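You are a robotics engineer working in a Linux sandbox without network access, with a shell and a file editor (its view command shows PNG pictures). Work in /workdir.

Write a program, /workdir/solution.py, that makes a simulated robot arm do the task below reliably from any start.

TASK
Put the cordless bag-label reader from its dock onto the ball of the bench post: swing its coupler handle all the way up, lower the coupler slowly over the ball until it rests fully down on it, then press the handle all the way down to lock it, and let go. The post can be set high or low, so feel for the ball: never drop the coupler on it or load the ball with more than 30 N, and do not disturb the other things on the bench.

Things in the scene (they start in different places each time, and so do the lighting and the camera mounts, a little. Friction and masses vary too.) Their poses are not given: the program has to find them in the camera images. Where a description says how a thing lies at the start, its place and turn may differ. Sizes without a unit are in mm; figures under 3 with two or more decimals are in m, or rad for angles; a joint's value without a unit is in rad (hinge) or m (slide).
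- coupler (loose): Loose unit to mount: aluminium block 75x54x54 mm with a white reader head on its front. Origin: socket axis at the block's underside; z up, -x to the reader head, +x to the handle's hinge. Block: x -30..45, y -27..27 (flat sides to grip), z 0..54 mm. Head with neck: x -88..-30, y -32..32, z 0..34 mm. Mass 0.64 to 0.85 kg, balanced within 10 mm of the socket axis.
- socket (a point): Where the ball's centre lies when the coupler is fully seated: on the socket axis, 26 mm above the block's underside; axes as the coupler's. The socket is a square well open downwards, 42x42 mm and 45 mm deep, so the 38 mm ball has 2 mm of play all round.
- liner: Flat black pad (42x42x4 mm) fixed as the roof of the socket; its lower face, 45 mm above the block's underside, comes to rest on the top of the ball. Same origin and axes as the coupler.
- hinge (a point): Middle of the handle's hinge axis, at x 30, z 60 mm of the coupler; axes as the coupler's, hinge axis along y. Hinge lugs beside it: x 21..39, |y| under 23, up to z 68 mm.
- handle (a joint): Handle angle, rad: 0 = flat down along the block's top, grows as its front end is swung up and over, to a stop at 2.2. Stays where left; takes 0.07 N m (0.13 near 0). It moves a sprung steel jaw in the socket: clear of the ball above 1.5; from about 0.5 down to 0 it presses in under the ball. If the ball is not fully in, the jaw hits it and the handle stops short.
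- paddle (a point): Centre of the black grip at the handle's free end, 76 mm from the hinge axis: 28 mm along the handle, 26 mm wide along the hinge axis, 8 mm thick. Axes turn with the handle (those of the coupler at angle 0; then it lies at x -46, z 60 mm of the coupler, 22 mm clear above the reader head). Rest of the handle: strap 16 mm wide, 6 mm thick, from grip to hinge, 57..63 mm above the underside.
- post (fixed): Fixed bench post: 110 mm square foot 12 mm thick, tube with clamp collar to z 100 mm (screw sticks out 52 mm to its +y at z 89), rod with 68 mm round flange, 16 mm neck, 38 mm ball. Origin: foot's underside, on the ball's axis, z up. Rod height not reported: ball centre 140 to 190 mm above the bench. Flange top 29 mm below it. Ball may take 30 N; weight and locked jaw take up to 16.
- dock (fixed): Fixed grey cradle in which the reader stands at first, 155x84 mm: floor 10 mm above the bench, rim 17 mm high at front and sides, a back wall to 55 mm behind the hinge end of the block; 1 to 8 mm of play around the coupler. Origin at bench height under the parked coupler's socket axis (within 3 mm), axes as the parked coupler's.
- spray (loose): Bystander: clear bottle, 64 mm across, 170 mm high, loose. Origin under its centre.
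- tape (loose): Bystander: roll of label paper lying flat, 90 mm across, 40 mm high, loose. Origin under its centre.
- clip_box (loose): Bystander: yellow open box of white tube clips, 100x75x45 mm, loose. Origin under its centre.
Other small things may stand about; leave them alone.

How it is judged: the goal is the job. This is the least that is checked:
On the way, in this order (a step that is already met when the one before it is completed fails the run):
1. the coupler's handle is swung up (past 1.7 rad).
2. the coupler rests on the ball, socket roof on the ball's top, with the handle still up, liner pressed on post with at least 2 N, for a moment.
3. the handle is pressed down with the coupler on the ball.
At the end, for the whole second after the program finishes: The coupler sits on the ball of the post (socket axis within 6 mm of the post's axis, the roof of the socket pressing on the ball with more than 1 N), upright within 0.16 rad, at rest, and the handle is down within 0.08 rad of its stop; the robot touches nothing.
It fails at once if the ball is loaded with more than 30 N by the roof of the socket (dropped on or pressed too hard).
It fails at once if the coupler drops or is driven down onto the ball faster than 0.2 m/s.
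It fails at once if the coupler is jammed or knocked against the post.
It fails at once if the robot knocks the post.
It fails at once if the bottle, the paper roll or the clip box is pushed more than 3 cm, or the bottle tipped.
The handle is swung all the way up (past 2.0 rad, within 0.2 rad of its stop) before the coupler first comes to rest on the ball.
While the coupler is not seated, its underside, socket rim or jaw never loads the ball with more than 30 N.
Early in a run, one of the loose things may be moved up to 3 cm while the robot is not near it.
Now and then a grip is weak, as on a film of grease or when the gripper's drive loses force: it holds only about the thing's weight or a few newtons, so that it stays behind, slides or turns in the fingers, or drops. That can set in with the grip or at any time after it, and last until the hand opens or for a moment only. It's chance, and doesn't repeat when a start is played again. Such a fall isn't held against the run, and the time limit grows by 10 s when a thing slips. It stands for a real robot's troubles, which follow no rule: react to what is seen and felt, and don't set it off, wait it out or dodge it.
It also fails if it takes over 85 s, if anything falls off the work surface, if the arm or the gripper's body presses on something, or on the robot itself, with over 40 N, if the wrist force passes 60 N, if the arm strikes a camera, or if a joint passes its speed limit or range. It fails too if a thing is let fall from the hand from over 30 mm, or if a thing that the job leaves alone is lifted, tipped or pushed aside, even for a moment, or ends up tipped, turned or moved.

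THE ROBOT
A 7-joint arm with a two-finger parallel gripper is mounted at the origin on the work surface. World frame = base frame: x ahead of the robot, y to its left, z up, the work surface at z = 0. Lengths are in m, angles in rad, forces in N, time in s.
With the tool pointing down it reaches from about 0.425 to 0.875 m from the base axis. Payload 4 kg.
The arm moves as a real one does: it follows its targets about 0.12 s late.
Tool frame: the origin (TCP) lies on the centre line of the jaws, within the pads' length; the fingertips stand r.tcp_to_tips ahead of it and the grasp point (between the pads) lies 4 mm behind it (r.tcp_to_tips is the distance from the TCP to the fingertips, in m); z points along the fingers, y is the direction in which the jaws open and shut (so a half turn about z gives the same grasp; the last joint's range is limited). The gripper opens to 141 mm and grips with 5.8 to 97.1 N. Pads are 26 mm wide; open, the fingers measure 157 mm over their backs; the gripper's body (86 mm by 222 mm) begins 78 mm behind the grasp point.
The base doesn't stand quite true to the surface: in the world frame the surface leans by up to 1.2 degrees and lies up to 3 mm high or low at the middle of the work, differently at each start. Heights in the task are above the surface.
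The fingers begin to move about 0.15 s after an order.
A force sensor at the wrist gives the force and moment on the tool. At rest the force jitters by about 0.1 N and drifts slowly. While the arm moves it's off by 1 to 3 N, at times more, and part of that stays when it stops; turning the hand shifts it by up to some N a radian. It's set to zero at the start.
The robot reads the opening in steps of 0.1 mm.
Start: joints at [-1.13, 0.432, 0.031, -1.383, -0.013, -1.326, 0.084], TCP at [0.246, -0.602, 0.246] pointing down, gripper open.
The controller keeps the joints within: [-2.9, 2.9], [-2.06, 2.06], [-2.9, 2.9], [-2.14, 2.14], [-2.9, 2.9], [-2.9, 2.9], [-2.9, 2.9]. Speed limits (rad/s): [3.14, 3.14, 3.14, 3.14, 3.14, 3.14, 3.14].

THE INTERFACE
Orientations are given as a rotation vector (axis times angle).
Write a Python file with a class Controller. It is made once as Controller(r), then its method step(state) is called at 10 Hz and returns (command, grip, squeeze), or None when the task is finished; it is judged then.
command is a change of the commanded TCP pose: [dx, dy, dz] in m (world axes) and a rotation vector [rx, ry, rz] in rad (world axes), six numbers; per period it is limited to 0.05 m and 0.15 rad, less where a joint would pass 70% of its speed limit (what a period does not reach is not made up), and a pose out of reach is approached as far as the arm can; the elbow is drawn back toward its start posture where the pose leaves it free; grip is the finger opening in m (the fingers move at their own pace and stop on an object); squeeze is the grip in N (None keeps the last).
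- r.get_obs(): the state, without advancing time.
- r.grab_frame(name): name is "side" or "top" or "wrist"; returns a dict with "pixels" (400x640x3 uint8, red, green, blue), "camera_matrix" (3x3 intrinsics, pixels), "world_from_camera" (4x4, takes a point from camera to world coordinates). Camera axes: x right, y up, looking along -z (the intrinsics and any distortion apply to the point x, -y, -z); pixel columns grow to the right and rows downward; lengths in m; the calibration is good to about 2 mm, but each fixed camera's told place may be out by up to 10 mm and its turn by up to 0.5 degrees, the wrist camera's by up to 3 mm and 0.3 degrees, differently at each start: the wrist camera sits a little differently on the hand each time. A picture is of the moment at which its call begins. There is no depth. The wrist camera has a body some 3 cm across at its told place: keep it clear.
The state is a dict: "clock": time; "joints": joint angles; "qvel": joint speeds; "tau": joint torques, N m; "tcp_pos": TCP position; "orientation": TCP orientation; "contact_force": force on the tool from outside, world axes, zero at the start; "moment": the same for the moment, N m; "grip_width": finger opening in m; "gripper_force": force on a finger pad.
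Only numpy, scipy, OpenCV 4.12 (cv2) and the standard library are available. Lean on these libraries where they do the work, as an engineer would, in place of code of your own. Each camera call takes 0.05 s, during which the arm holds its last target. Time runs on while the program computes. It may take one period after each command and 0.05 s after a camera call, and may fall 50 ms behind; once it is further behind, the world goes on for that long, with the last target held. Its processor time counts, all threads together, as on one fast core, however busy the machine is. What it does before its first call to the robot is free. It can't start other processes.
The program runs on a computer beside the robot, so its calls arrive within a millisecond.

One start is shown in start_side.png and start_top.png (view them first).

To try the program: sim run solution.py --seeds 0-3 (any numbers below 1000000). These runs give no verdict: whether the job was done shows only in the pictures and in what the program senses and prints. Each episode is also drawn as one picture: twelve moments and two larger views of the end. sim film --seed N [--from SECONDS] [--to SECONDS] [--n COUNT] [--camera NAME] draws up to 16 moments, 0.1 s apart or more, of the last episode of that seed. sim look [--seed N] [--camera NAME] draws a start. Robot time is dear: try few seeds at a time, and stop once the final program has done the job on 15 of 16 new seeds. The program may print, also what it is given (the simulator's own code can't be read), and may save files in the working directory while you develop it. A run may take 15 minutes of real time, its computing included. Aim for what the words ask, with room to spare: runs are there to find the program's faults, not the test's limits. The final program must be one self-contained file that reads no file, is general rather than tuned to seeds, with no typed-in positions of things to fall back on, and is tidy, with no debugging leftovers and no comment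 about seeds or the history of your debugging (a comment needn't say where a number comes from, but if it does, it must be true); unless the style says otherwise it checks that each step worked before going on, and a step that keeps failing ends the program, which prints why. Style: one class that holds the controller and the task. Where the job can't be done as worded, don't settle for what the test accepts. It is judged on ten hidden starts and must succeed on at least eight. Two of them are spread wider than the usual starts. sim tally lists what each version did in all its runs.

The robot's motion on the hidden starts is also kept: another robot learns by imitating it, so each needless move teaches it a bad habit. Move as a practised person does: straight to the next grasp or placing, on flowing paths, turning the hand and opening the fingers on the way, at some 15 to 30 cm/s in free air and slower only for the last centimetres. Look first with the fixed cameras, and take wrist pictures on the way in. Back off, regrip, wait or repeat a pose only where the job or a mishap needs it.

View /workdir/start_side.png

View /workdir/start_top.png

```bash
cd /workdir; ls -la; sim --help; nproc; python3 -c "import cv2,scipy,numpy;print(cv2.__version__,scipy.__version__,numpy.__version__)"; python3 -c "import matplotlib"
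```

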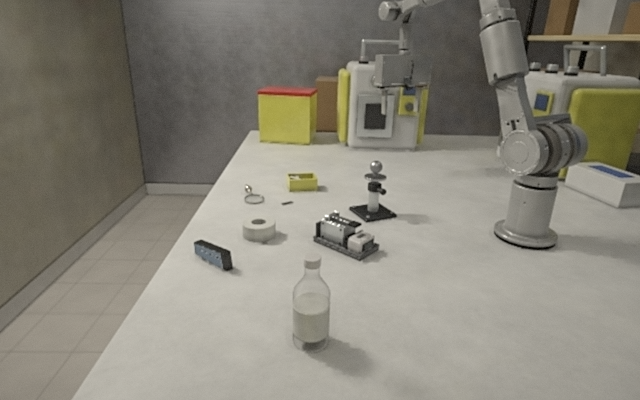

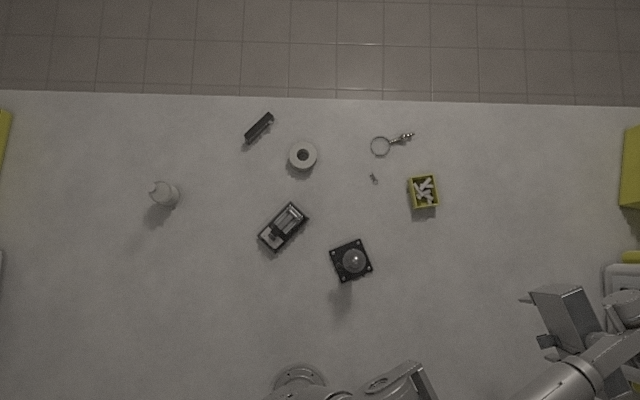

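```text
total 624
drwxr-xr-x  3 agent agent   4096 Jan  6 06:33 .
drwxr-xr-x 23 root  root    4096 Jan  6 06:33 ..
drwxr-xr-x  2 agent agent   4096 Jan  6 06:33 pics
-rw-r--r--  1 agent agent 313113 Jan  1  1970 start_side.png
-rw-r--r--  1 agent agent 310712 Jan  1  1970 start_top.png
usage: sim [-h] {run,look,film,tally} ...

positional arguments:
  {run,look,film,tally}

options:
  -h, --help            show this help message and exit
4
4.12.0 1.16.1 2.3.5
Traceback (most recent call last):
  File "<string>", line 1, in <module>
    import matplotlib
ModuleNotFoundError: No module named 'matplotlib'
```

```bash
cd /workdir; for c in run look film tally; do sim $c --help; done; ls pics; python3 -c "
import cv2
a=cv2.imread('start_side.png')[140:280,280:420];b=cv2.imread('start_top.png')[175:315,245:385]
cv2.imwrite('pics/z.png',cv2.resize(cv2.hconcat([a,b]),None,fx=5,fy=5,interpolation=cv2.INTER_CUBIC))"
```

View /workdir/pics/z.png

```text
usage: sim run [-h] [--seeds SEEDS] [--film] program

positional arguments:
  program

options:
  -h, --help     show this help message and exit
  --seeds SEEDS
  --film
usage: sim look [-h] [--seed SEED] [--camera CAMERA]

options:
  -h, --help       show this help message and exit
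  --seed SEED
  --camera CAMERA
usage: sim film [-h] [--seed SEED] [--from START] [--to STOP] [--n N]
                [--camera CAMERA]

options:
  -h, --help       show this help message and exit
  --seed SEED
  --from START
  --to STOP
  --n N
  --camera CAMERA
usage: sim tally [-h] [program]

positional arguments:
  program

options:
  -h, --help  show this help message and exit
```

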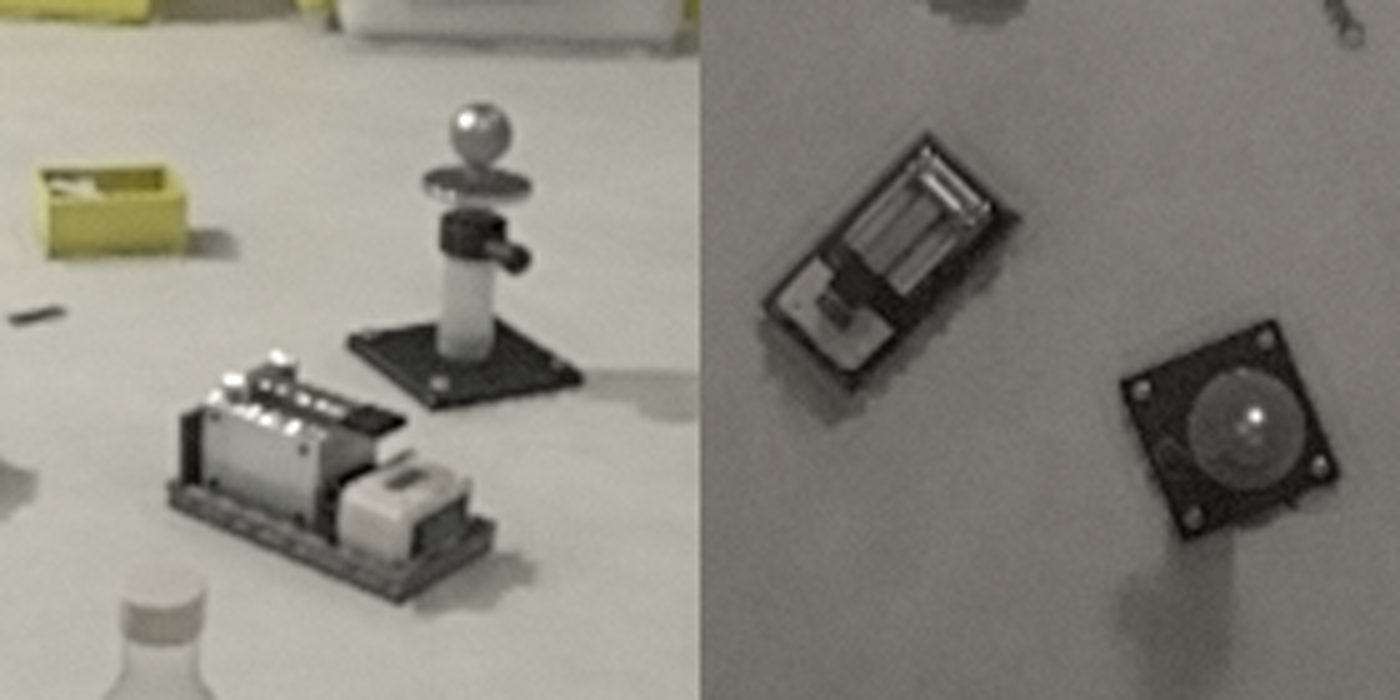

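```bash
cd /workdir; mkdir -p data; cat > probe.py <<'E'
import numpy as np, pickle, time, os, sys
class Controller:
    def __init__(s,r):
        s.r=r
        np.set_printoptions(precision=4,suppress=True)
        print([a for a in dir(r) if not a.startswith('_')], r.tcp_to_tips)
        o=r.get_obs(); print(o)
        d={n:r.grab_frame(n) for n in ('side','top','wrist')}
        for n in d: print(n,d[n].keys(),d[n]['camera_matrix'],d[n]['world_from_camera'])
        d['obs']=o
        pickle.dump(d,open('data/start_%d.pkl'%(time.time()*1000),'wb'))
    def step(s,st): return None
E
time sim run probe.py --seeds 0-1; ls data pics; sim look --seed 2 --camera wrist
```

```text
seed 0: ran (1.45 s)
  peaks (forces smoothed over 0.04 s; joint_speed as a share of its limit): {'wrist_N': 0.24, 'joint_speed': 0.0}
  printed:
    ['Unreachable', 'get_obs', 'grab_frame', 'tcp_to_tips'] 0.008
    {'clock': 0.0, 'joints': array([-1.1273,  0.4373,  0.0342, -1.3834, -0.0099, -1.3271,  0.0858]), 'qvel': array([ 0.0031,  0.    , -0.0017,  0.0011, -0.0017,  0.002 ,  0.0001]), 'tau': array([ -0.1902, -33.3552,  -1.8217,  18.8491,  -1.1742,  -0.0941,
             0.0152]), 'tcp_pos': array([ 0.2502, -0.5995,  0.243 ]), 'orientation': array([-2.6049,  1.7434,  0.0046]), 'contact_force': array([0., 0., 0.]), 'moment': array([-0.0035, -0.0022, -0.0052]), 'gripper_force': 0.0, 'grip_width': 0.140535}
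    side dict_keys(['pixels', 'camera_matrix', 'world_from_camera']) [[415.1977   0.     321.1138]
     [  0.     415.1977 199.0109]
     [  0.       0.       1.    ]] [[-0.9996  0.0148  0.0239  0.6157]
     [ 0.0168 -0.3662  0.9304  1.0186]
     [ 0.0225  0.9304  0.3658  0.4864]
     [ 0.      0.      0.      1.    ]]
    top dict_keys(['pixels', 'camera_matrix', 'world_from_camera']) [[395.9087   0.     318.1663]
     [  0.     395.9087 202.1574]
     [  0.       0.       1.    ]] [[-0.0102  0.9901 -0.14    0.4168]
     [-0.9999 -0.0114 -0.0082 -0.061 ]
     [-0.0097  0.1399  0.9901  1.2778]
     [ 0.      0.      0.      1.    ]]
    wrist dict_keys(['pixels', 'camera_matrix', 'world_from_camera']) [[283.9719   0.     318.7121]
     [  0.     283.9719 198.6467]
     [  0.       0.       1.    ]] [[-0.9243  0.3728  0.0813  0.2846]
     [-0.3816 -0.901  -0.2064 -0.6588]
     [-0.0037 -0.2217  0.9751  0.4311]
     [ 0.      0.      0.      1.    ]]
seed 1: ran (1.45 s)
  peaks (forces smoothed over 0.04 s; joint_speed as a share of its limit): {'wrist_N': 0.25, 'joint_speed': 0.0}
  printed:
    ['Unreachable', 'get_obs', 'grab_frame', 'tcp_to_tips'] 0.008
    {'clock': 0.0, 'joints': array([-1.1333,  0.4325,  0.0342, -1.3882, -0.0132, -1.3272,  0.0851]), 'qvel': array([ 0.0012, -0.0006,  0.0023,  0.0006,  0.0021,  0.0006,  0.0005]), 'tau': array([  0.3305, -43.756 ,  -1.8451,  14.7334,  -1.5436,  -0.0429,
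             0.007 ]), 'tcp_pos': array([ 0.2447, -0.5995,  0.2442]), 'orientation': array([-2.6033,  1.7508,  0.0071]), 'contact_force': array([0., 0., 0.]), 'moment': array([ 0.0051, -0.0117,  0.0035]), 'gripper_force': 0.0, 'grip_width': 0.140535}
    side dict_keys(['pixels', 'camera_matrix', 'world_from_camera']) [[415.1977   0.     321.1138]
     [  0.     415.1977 199.0109]
     [  0.       0.       1.    ]] [[-0.9993 -0.0164  0.0342  0.6229]
     [ 0.0378 -0.3596  0.9323  1.0387]
     [-0.0029  0.933   0.36    0.4859]
     [ 0.      0.      0.      1.    ]]
    top dict_keys(['pixels', 'camera_matrix', 'world_from_camera']) [[395.9087   0.     318.1663]
     [  0.     395.9087 202.1574]
     [  0.       0.       1.    ]] [[-0.0203  0.9911 -0.1316  0.4144]
     [-0.9998 -0.0206 -0.0013 -0.0335]
     [-0.004   0.1315  0.9913  1.2965]
     [ 0.      0.      0.      1.    ]]
    wrist dict_keys(['pixels', 'camera_matrix', 'world_from_camera']) [[283.9719   0.     318.7121]
     [  0.     283.9719 198.6467]
     [  0.       0.       1.    ]] [[-0.9263  0.3675  0.0832  0.2788]
     [-0.3768 -0.9032 -0.2053 -0.6589]
     [-0.0003 -0.2216  0.9751  0.4324]
     [ 0.      0.      0.      1.    ]]
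2 run
data:
start_1799217249007.pkl
start_1799217249787.pkl

pics:
z.png
picture: /workdir/pics/look_1.png

real	0m5.334s
user	0m0.040s
sys	0m0.011s
```

```bash
cd /workdir; sed -i '/print/d' probe.py; sim run probe.py --seeds 2-13 | grep -c ran; python3 -c "
import cv2,pickle,glob,numpy as np
fs=sorted(glob.glob('data/start_*'))
D=[pickle.load(open(f,'rb')) for f in fs]
for n in ('top','side'):
  ims=[d[n]['pixels'][:,:,::-1] for d in D[:12]]
  cv2.imwrite('pics/%s.png'%n,np.vstack([np.hstack(ims[i:i+3]) for i in range(0,12,3)]))
from scipy.spatial.transform import Rotation as R
np.set_printoptions(precision=4,suppress=True)
for d in D[:4]:
  T=np.eye(4);T[:3,:3]=R.from_rotvec(d['obs']['orientation']).as_matrix();T[:3,3]=d['obs']['tcp_pos']
  print(np.linalg.inv(T)@d['wrist']['world_from_camera'])
print(T)
"
```

View /workdir/pics/top.png

View /workdir/pics/side.png

View /workdir/pics/look_1.png

```text
0
Traceback (most recent call last):
  File "<string>", line 7, in <module>
    cv2.imwrite('pics/%s.png'%n,np.vstack([np.hstack(ims[i:i+3]) for i in range(0,12,3)]))
                                           ~~~~~~~~~^^^^^^^^^^^^
ValueError: need at least one array to concatenate
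```

```text
The path /workdir/pics/top.png does not exist. Please provide a valid path.
```

```text
The path /workdir/pics/side.png does not exist. Please provide a valid path.
```

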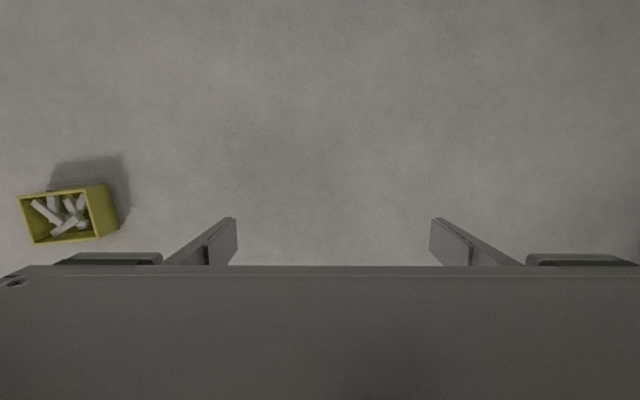

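```bash
cd /workdir; cat > probe.py <<'E'
import numpy as np, pickle, time
class Controller:
    def __init__(s,r):
        o=r.get_obs()
        d={n:r.grab_frame(n) for n in ('side','top','wrist')}
        d['obs']=o
        pickle.dump(d,open('data/start_%d.pkl'%(time.time()*1000),'wb'))
    def step(s,st): return None
E
sim run probe.py --seeds 2-13 | grep -c ran; python3 -c "
import cv2,pickle,glob,numpy as np
fs=sorted(glob.glob('data/start_*'))
D=[pickle.load(open(f,'rb')) for f in fs]
for n in ('top','side'):
  ims=[d[n]['pixels'][:,:,::-1] for d in D[:12]]
  cv2.imwrite('pics/%s.png'%n,np.vstack([np.hstack(ims[i:i+3]) for i in range(0,12,3)]))
from scipy.spatial.transform import Rotation as R
np.set_printoptions(precision=4,suppress=True)
for d in D[:4]:
  T=np.eye(4);T[:3,:3]=R.from_rotvec(d['obs']['orientation']).as_matrix();T[:3,3]=d['obs']['tcp_pos']
  print(np.linalg.inv(T)@d['wrist']['world_from_camera'])
print(T)
"
```

View /workdir/pics/top.png

View /workdir/pics/side.png

```text
12
[[-0.0003  0.9765  0.2155  0.0666]
 [ 1.      0.0005 -0.0006 -0.0094]
 [-0.0007  0.2155 -0.9765 -0.1885]
 [ 0.      0.      0.      1.    ]]
[[ 0.0004  0.9765  0.2155  0.0667]
 [ 1.     -0.0002 -0.0006 -0.0099]
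 [-0.0006  0.2155 -0.9765 -0.1885]
 [ 0.      0.      0.      1.    ]]
[[-0.0003  0.9765  0.2155  0.0666]
 [ 1.      0.0005 -0.0006 -0.0094]
 [-0.0007  0.2155 -0.9765 -0.1885]
 [ 0.      0.      0.      1.    ]]
[[ 0.      0.9765  0.2155  0.0667]
 [ 1.      0.0001 -0.0005 -0.0097]
 [-0.0005  0.2155 -0.9765 -0.1885]
 [ 0.      0.      0.      1.    ]]
[[ 0.3816 -0.9243  0.003   0.2502]
 [-0.9243 -0.3816  0.0042 -0.5985]
 [-0.0028 -0.0044 -1.      0.2441]
 [ 0.      0.      0.      1.    ]]
```

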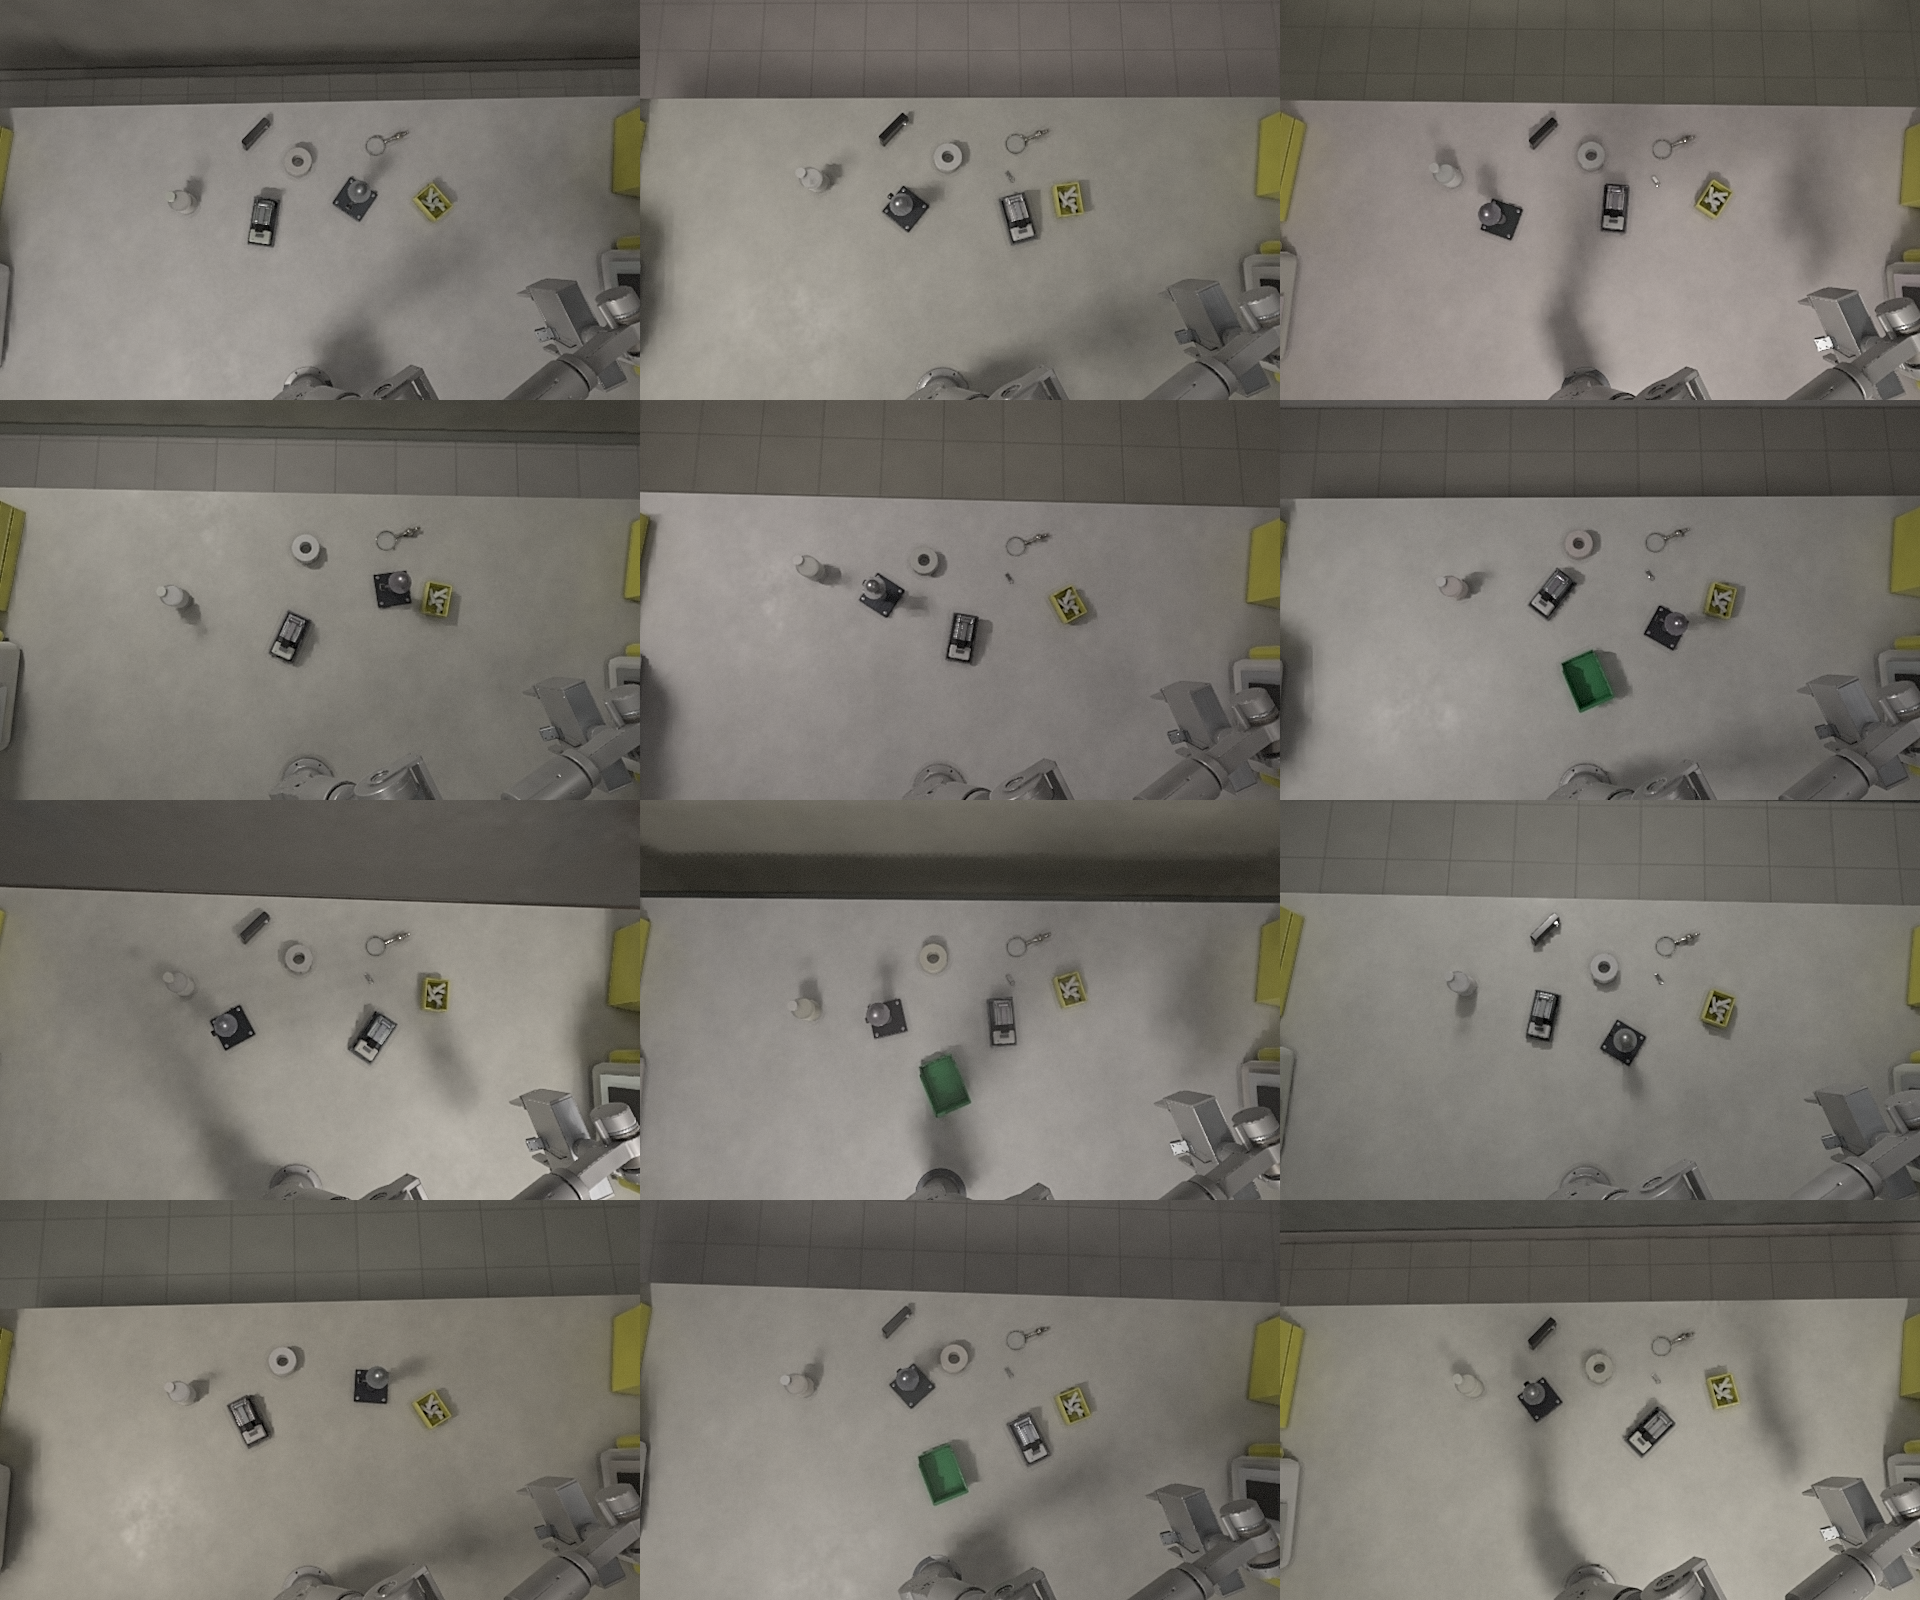

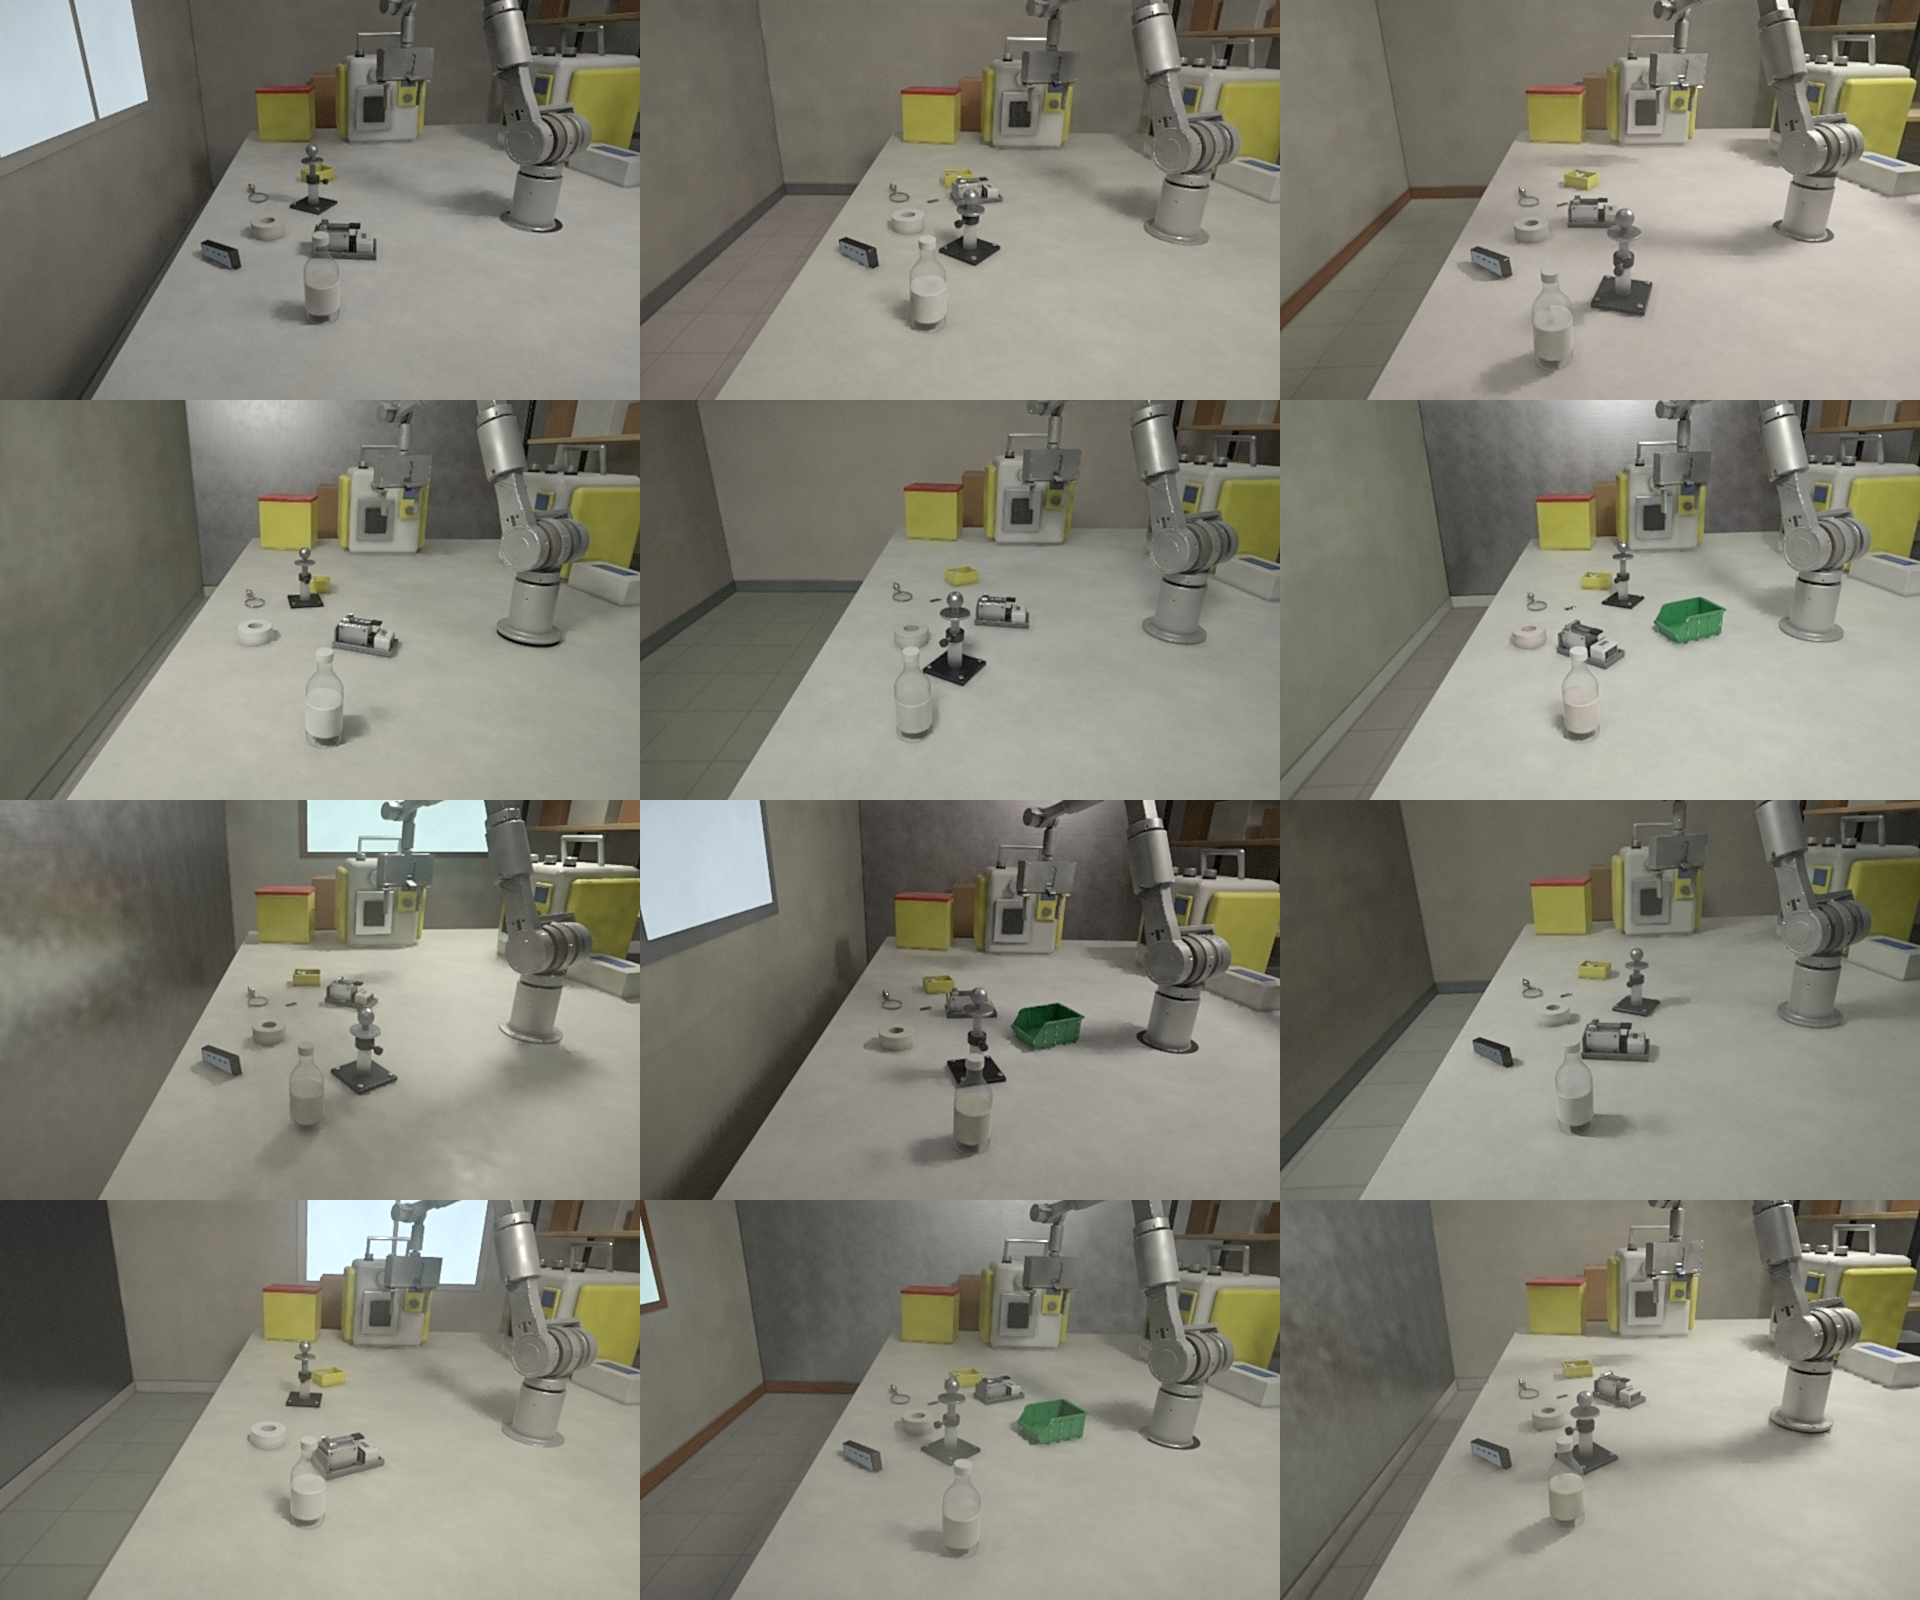

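```bash
cd /workdir; cat > rough.py <<'E'
import numpy as np, cv2
def project(fr,P):
    T=fr['world_from_camera'];K=fr['camera_matrix']
    c=(P-T[:3,3])@T[:3,:3]
    return np.stack([K[0,2]+K[0,0]*c[...,0]/-c[...,2],K[1,2]+K[1,1]*c[...,1]/c[...,2]],-1)
def rough(fr,show=False):
    xs=np.arange(.3,.9,.002);ys=np.arange(-.55,.55,.002)
    P=np.stack(np.broadcast_arrays(xs[None,:],ys[:,None],.02),-1)
    im=cv2.remap(fr['pixels'],project(fr,P).astype(np.float32),None,cv2.INTER_LINEAR)
    g=im.max(2);bg=cv2.medianBlur(g,121)
    m=(g<.68*bg).astype(np.uint8)
    m=cv2.morphologyEx(m,cv2.MORPH_CLOSE,np.ones((5,5)))
    out=[]
    for c in cv2.findContours(m,cv2.RETR_EXTERNAL,cv2.CHAIN_APPROX_SIMPLE)[0]:
        (u,v),(w,h),a=cv2.minAreaRect(c)
        if w<h:w,h,a=h,w,a-90
        if h>30: out.append((.3+u*.002,-.55+v*.002,w*2,h*2,np.radians((a+90)%180-90)))
    d=min(out,key=lambda o:abs(o[2]-160)+abs(o[3]-90));p=min(out,key=lambda o:abs(o[2]-115)+abs(o[3]-115))
    return (d,p,im,m) if show else (d,p)
E
python3 -c "
from rough import *
import pickle,glob
np.set_printoptions(precision=3,suppress=True)
for f in sorted(glob.glob('data/start_*')):
  d,p=rough(pickle.load(open(f,'rb'))['top']);print(np.array(d),np.array(p))
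"
cat rough.py > probe2.py; cat >> probe2.py <<'E'
import pickle,time
from scipy.spatial.transform import Rotation as R
def down(y): return R.from_euler('z',y)*R.from_euler('x',np.pi)
class Controller:
    def __init__(s,r):
        s.r=r;s.st=r.get_obs();s.p=s.st['tcp_pos'].copy();s.R=R.from_rotvec(s.st['orientation']);s.g=s.run();s.log=[];s.fr=[]
    def step(s,st):
        s.st=st;s.log.append(dict(st,cmd=s.p.copy()));o=next(s.g,None)
        if o is None: pickle.dump((s.log,s.fr),open('data/p2_%d.pkl'%(time.time()),'wb'))
        return o
    def snap(s):
        o=s.r.get_obs();f=s.r.grab_frame('wrist');f['obs']=o;s.fr.append(f)
    def move(s,p,y,T,g,snap=False):
        p0,R0=s.p.copy(),s.R;w=(down(y)*R0.inv()).as_rotvec();n=int(T*10)
        for i in range(1,n+1):
            if snap and i==n//2: s.snap()
            u=i/n;u=u*u*(3-2*u);pn=p0+u*(p-p0);Rn=R.from_rotvec(u*w)*R0
            c=np.r_[pn-s.p,(Rn*s.R.inv()).as_rotvec()];s.p,s.R=pn,Rn
            yield c,g,20
        for i in range(5): yield np.zeros(6),g,20
        s.snap()
    def run(s):
        d,p=rough(s.r.grab_frame('top'));y=d[4];ex=np.array([np.cos(y),np.sin(y),0])
        c=np.array([d[0],d[1],0])+.02*ex;b=np.array([p[0],p[1],0]);Z=np.array([0,0,1.])
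        yield from s.move(c-.046*ex+.27*Z,y,3.5,.06,True)
        yield from s.move(c-.046*ex+.16*Z,y,1,.06,True)
        yield from s.move(c-.046*ex+.1*Z,y,1,.06)
        yield from s.move(c+.26*Z,y,1,.06)
        yield from s.move((b+c)/2+.26*Z,y,1,.06,True)
        yield from s.move(b+.25*Z,y,1,.06,True)
E
sim run probe2.py --seeds 0-1
```

```text
[  0.542   0.142 190.68   88.497  -0.153] [  0.598  -0.153 122.99  110.203  -0.62 ]
[  0.545  -0.246 159.103 104.29    0.245] [  0.545  -0.246 159.103 104.29    0.245]
[  0.575  -0.078 162.091  85.06   -0.086] [  0.541   0.299 135.978 114.474   1.249]
[  0.449   0.048 158.462 117.846  -0.395] [  0.619  -0.27  119.266 116.398  -1.422]
[  0.617   0.2   160.376 111.783   1.007] [  0.589  -0.425 120.439  83.725   0.507]
[  0.62    0.087 184.91   95.266  -0.675] [  0.498  -0.265 118.425 114.503  -0.512]
[  0.485  -0.233 160.038 103.171  -0.577] [  0.498   0.216 123.539 114.112  -1.052]
[  0.535  -0.191 157.493  84.897   0.087] [  0.541   0.184 125.148 117.387  -1.326]
[  0.535   0.15  174.48   91.527  -0.175] [  0.461  -0.108 116.345 115.6     1.052]
[  0.556   0.172 161.777 115.981   0.443] [  0.658  -0.217 121.793 112.837  -0.1  ]
[  0.46   -0.284 161.583  98.377   0.478] [  0.626   0.107 126.414 114.552   0.761]
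[  0.496  -0.185 162.635 108.894  -0.785] [  0.6     0.172 133.6   113.2     0.644]
[  0.541   0.309 163.135  93.004  -0.563] [  0.631  -0.335 114.097 110.715  -1.007]
[  0.371  -0.012 163.649 131.344  -1.171] [  0.54   -0.244 113.842 111.036   1.305]
seed 0: ran (13.35 s)
  peaks (forces smoothed over 0.04 s; joint_speed as a share of its limit): {'wrist_N': 2.35, 'joint_speed': 0.17}
seed 1: ran (13.35 s)
  peaks (forces smoothed over 0.04 s; joint_speed as a share of its limit): {'wrist_N': 4.48, 'joint_speed': 0.22}
seed 0 drawn, picture: /workdir/pics/film_28_0.png
seed 1 drawn, picture: /workdir/pics/film_28_1.png
2 run
```

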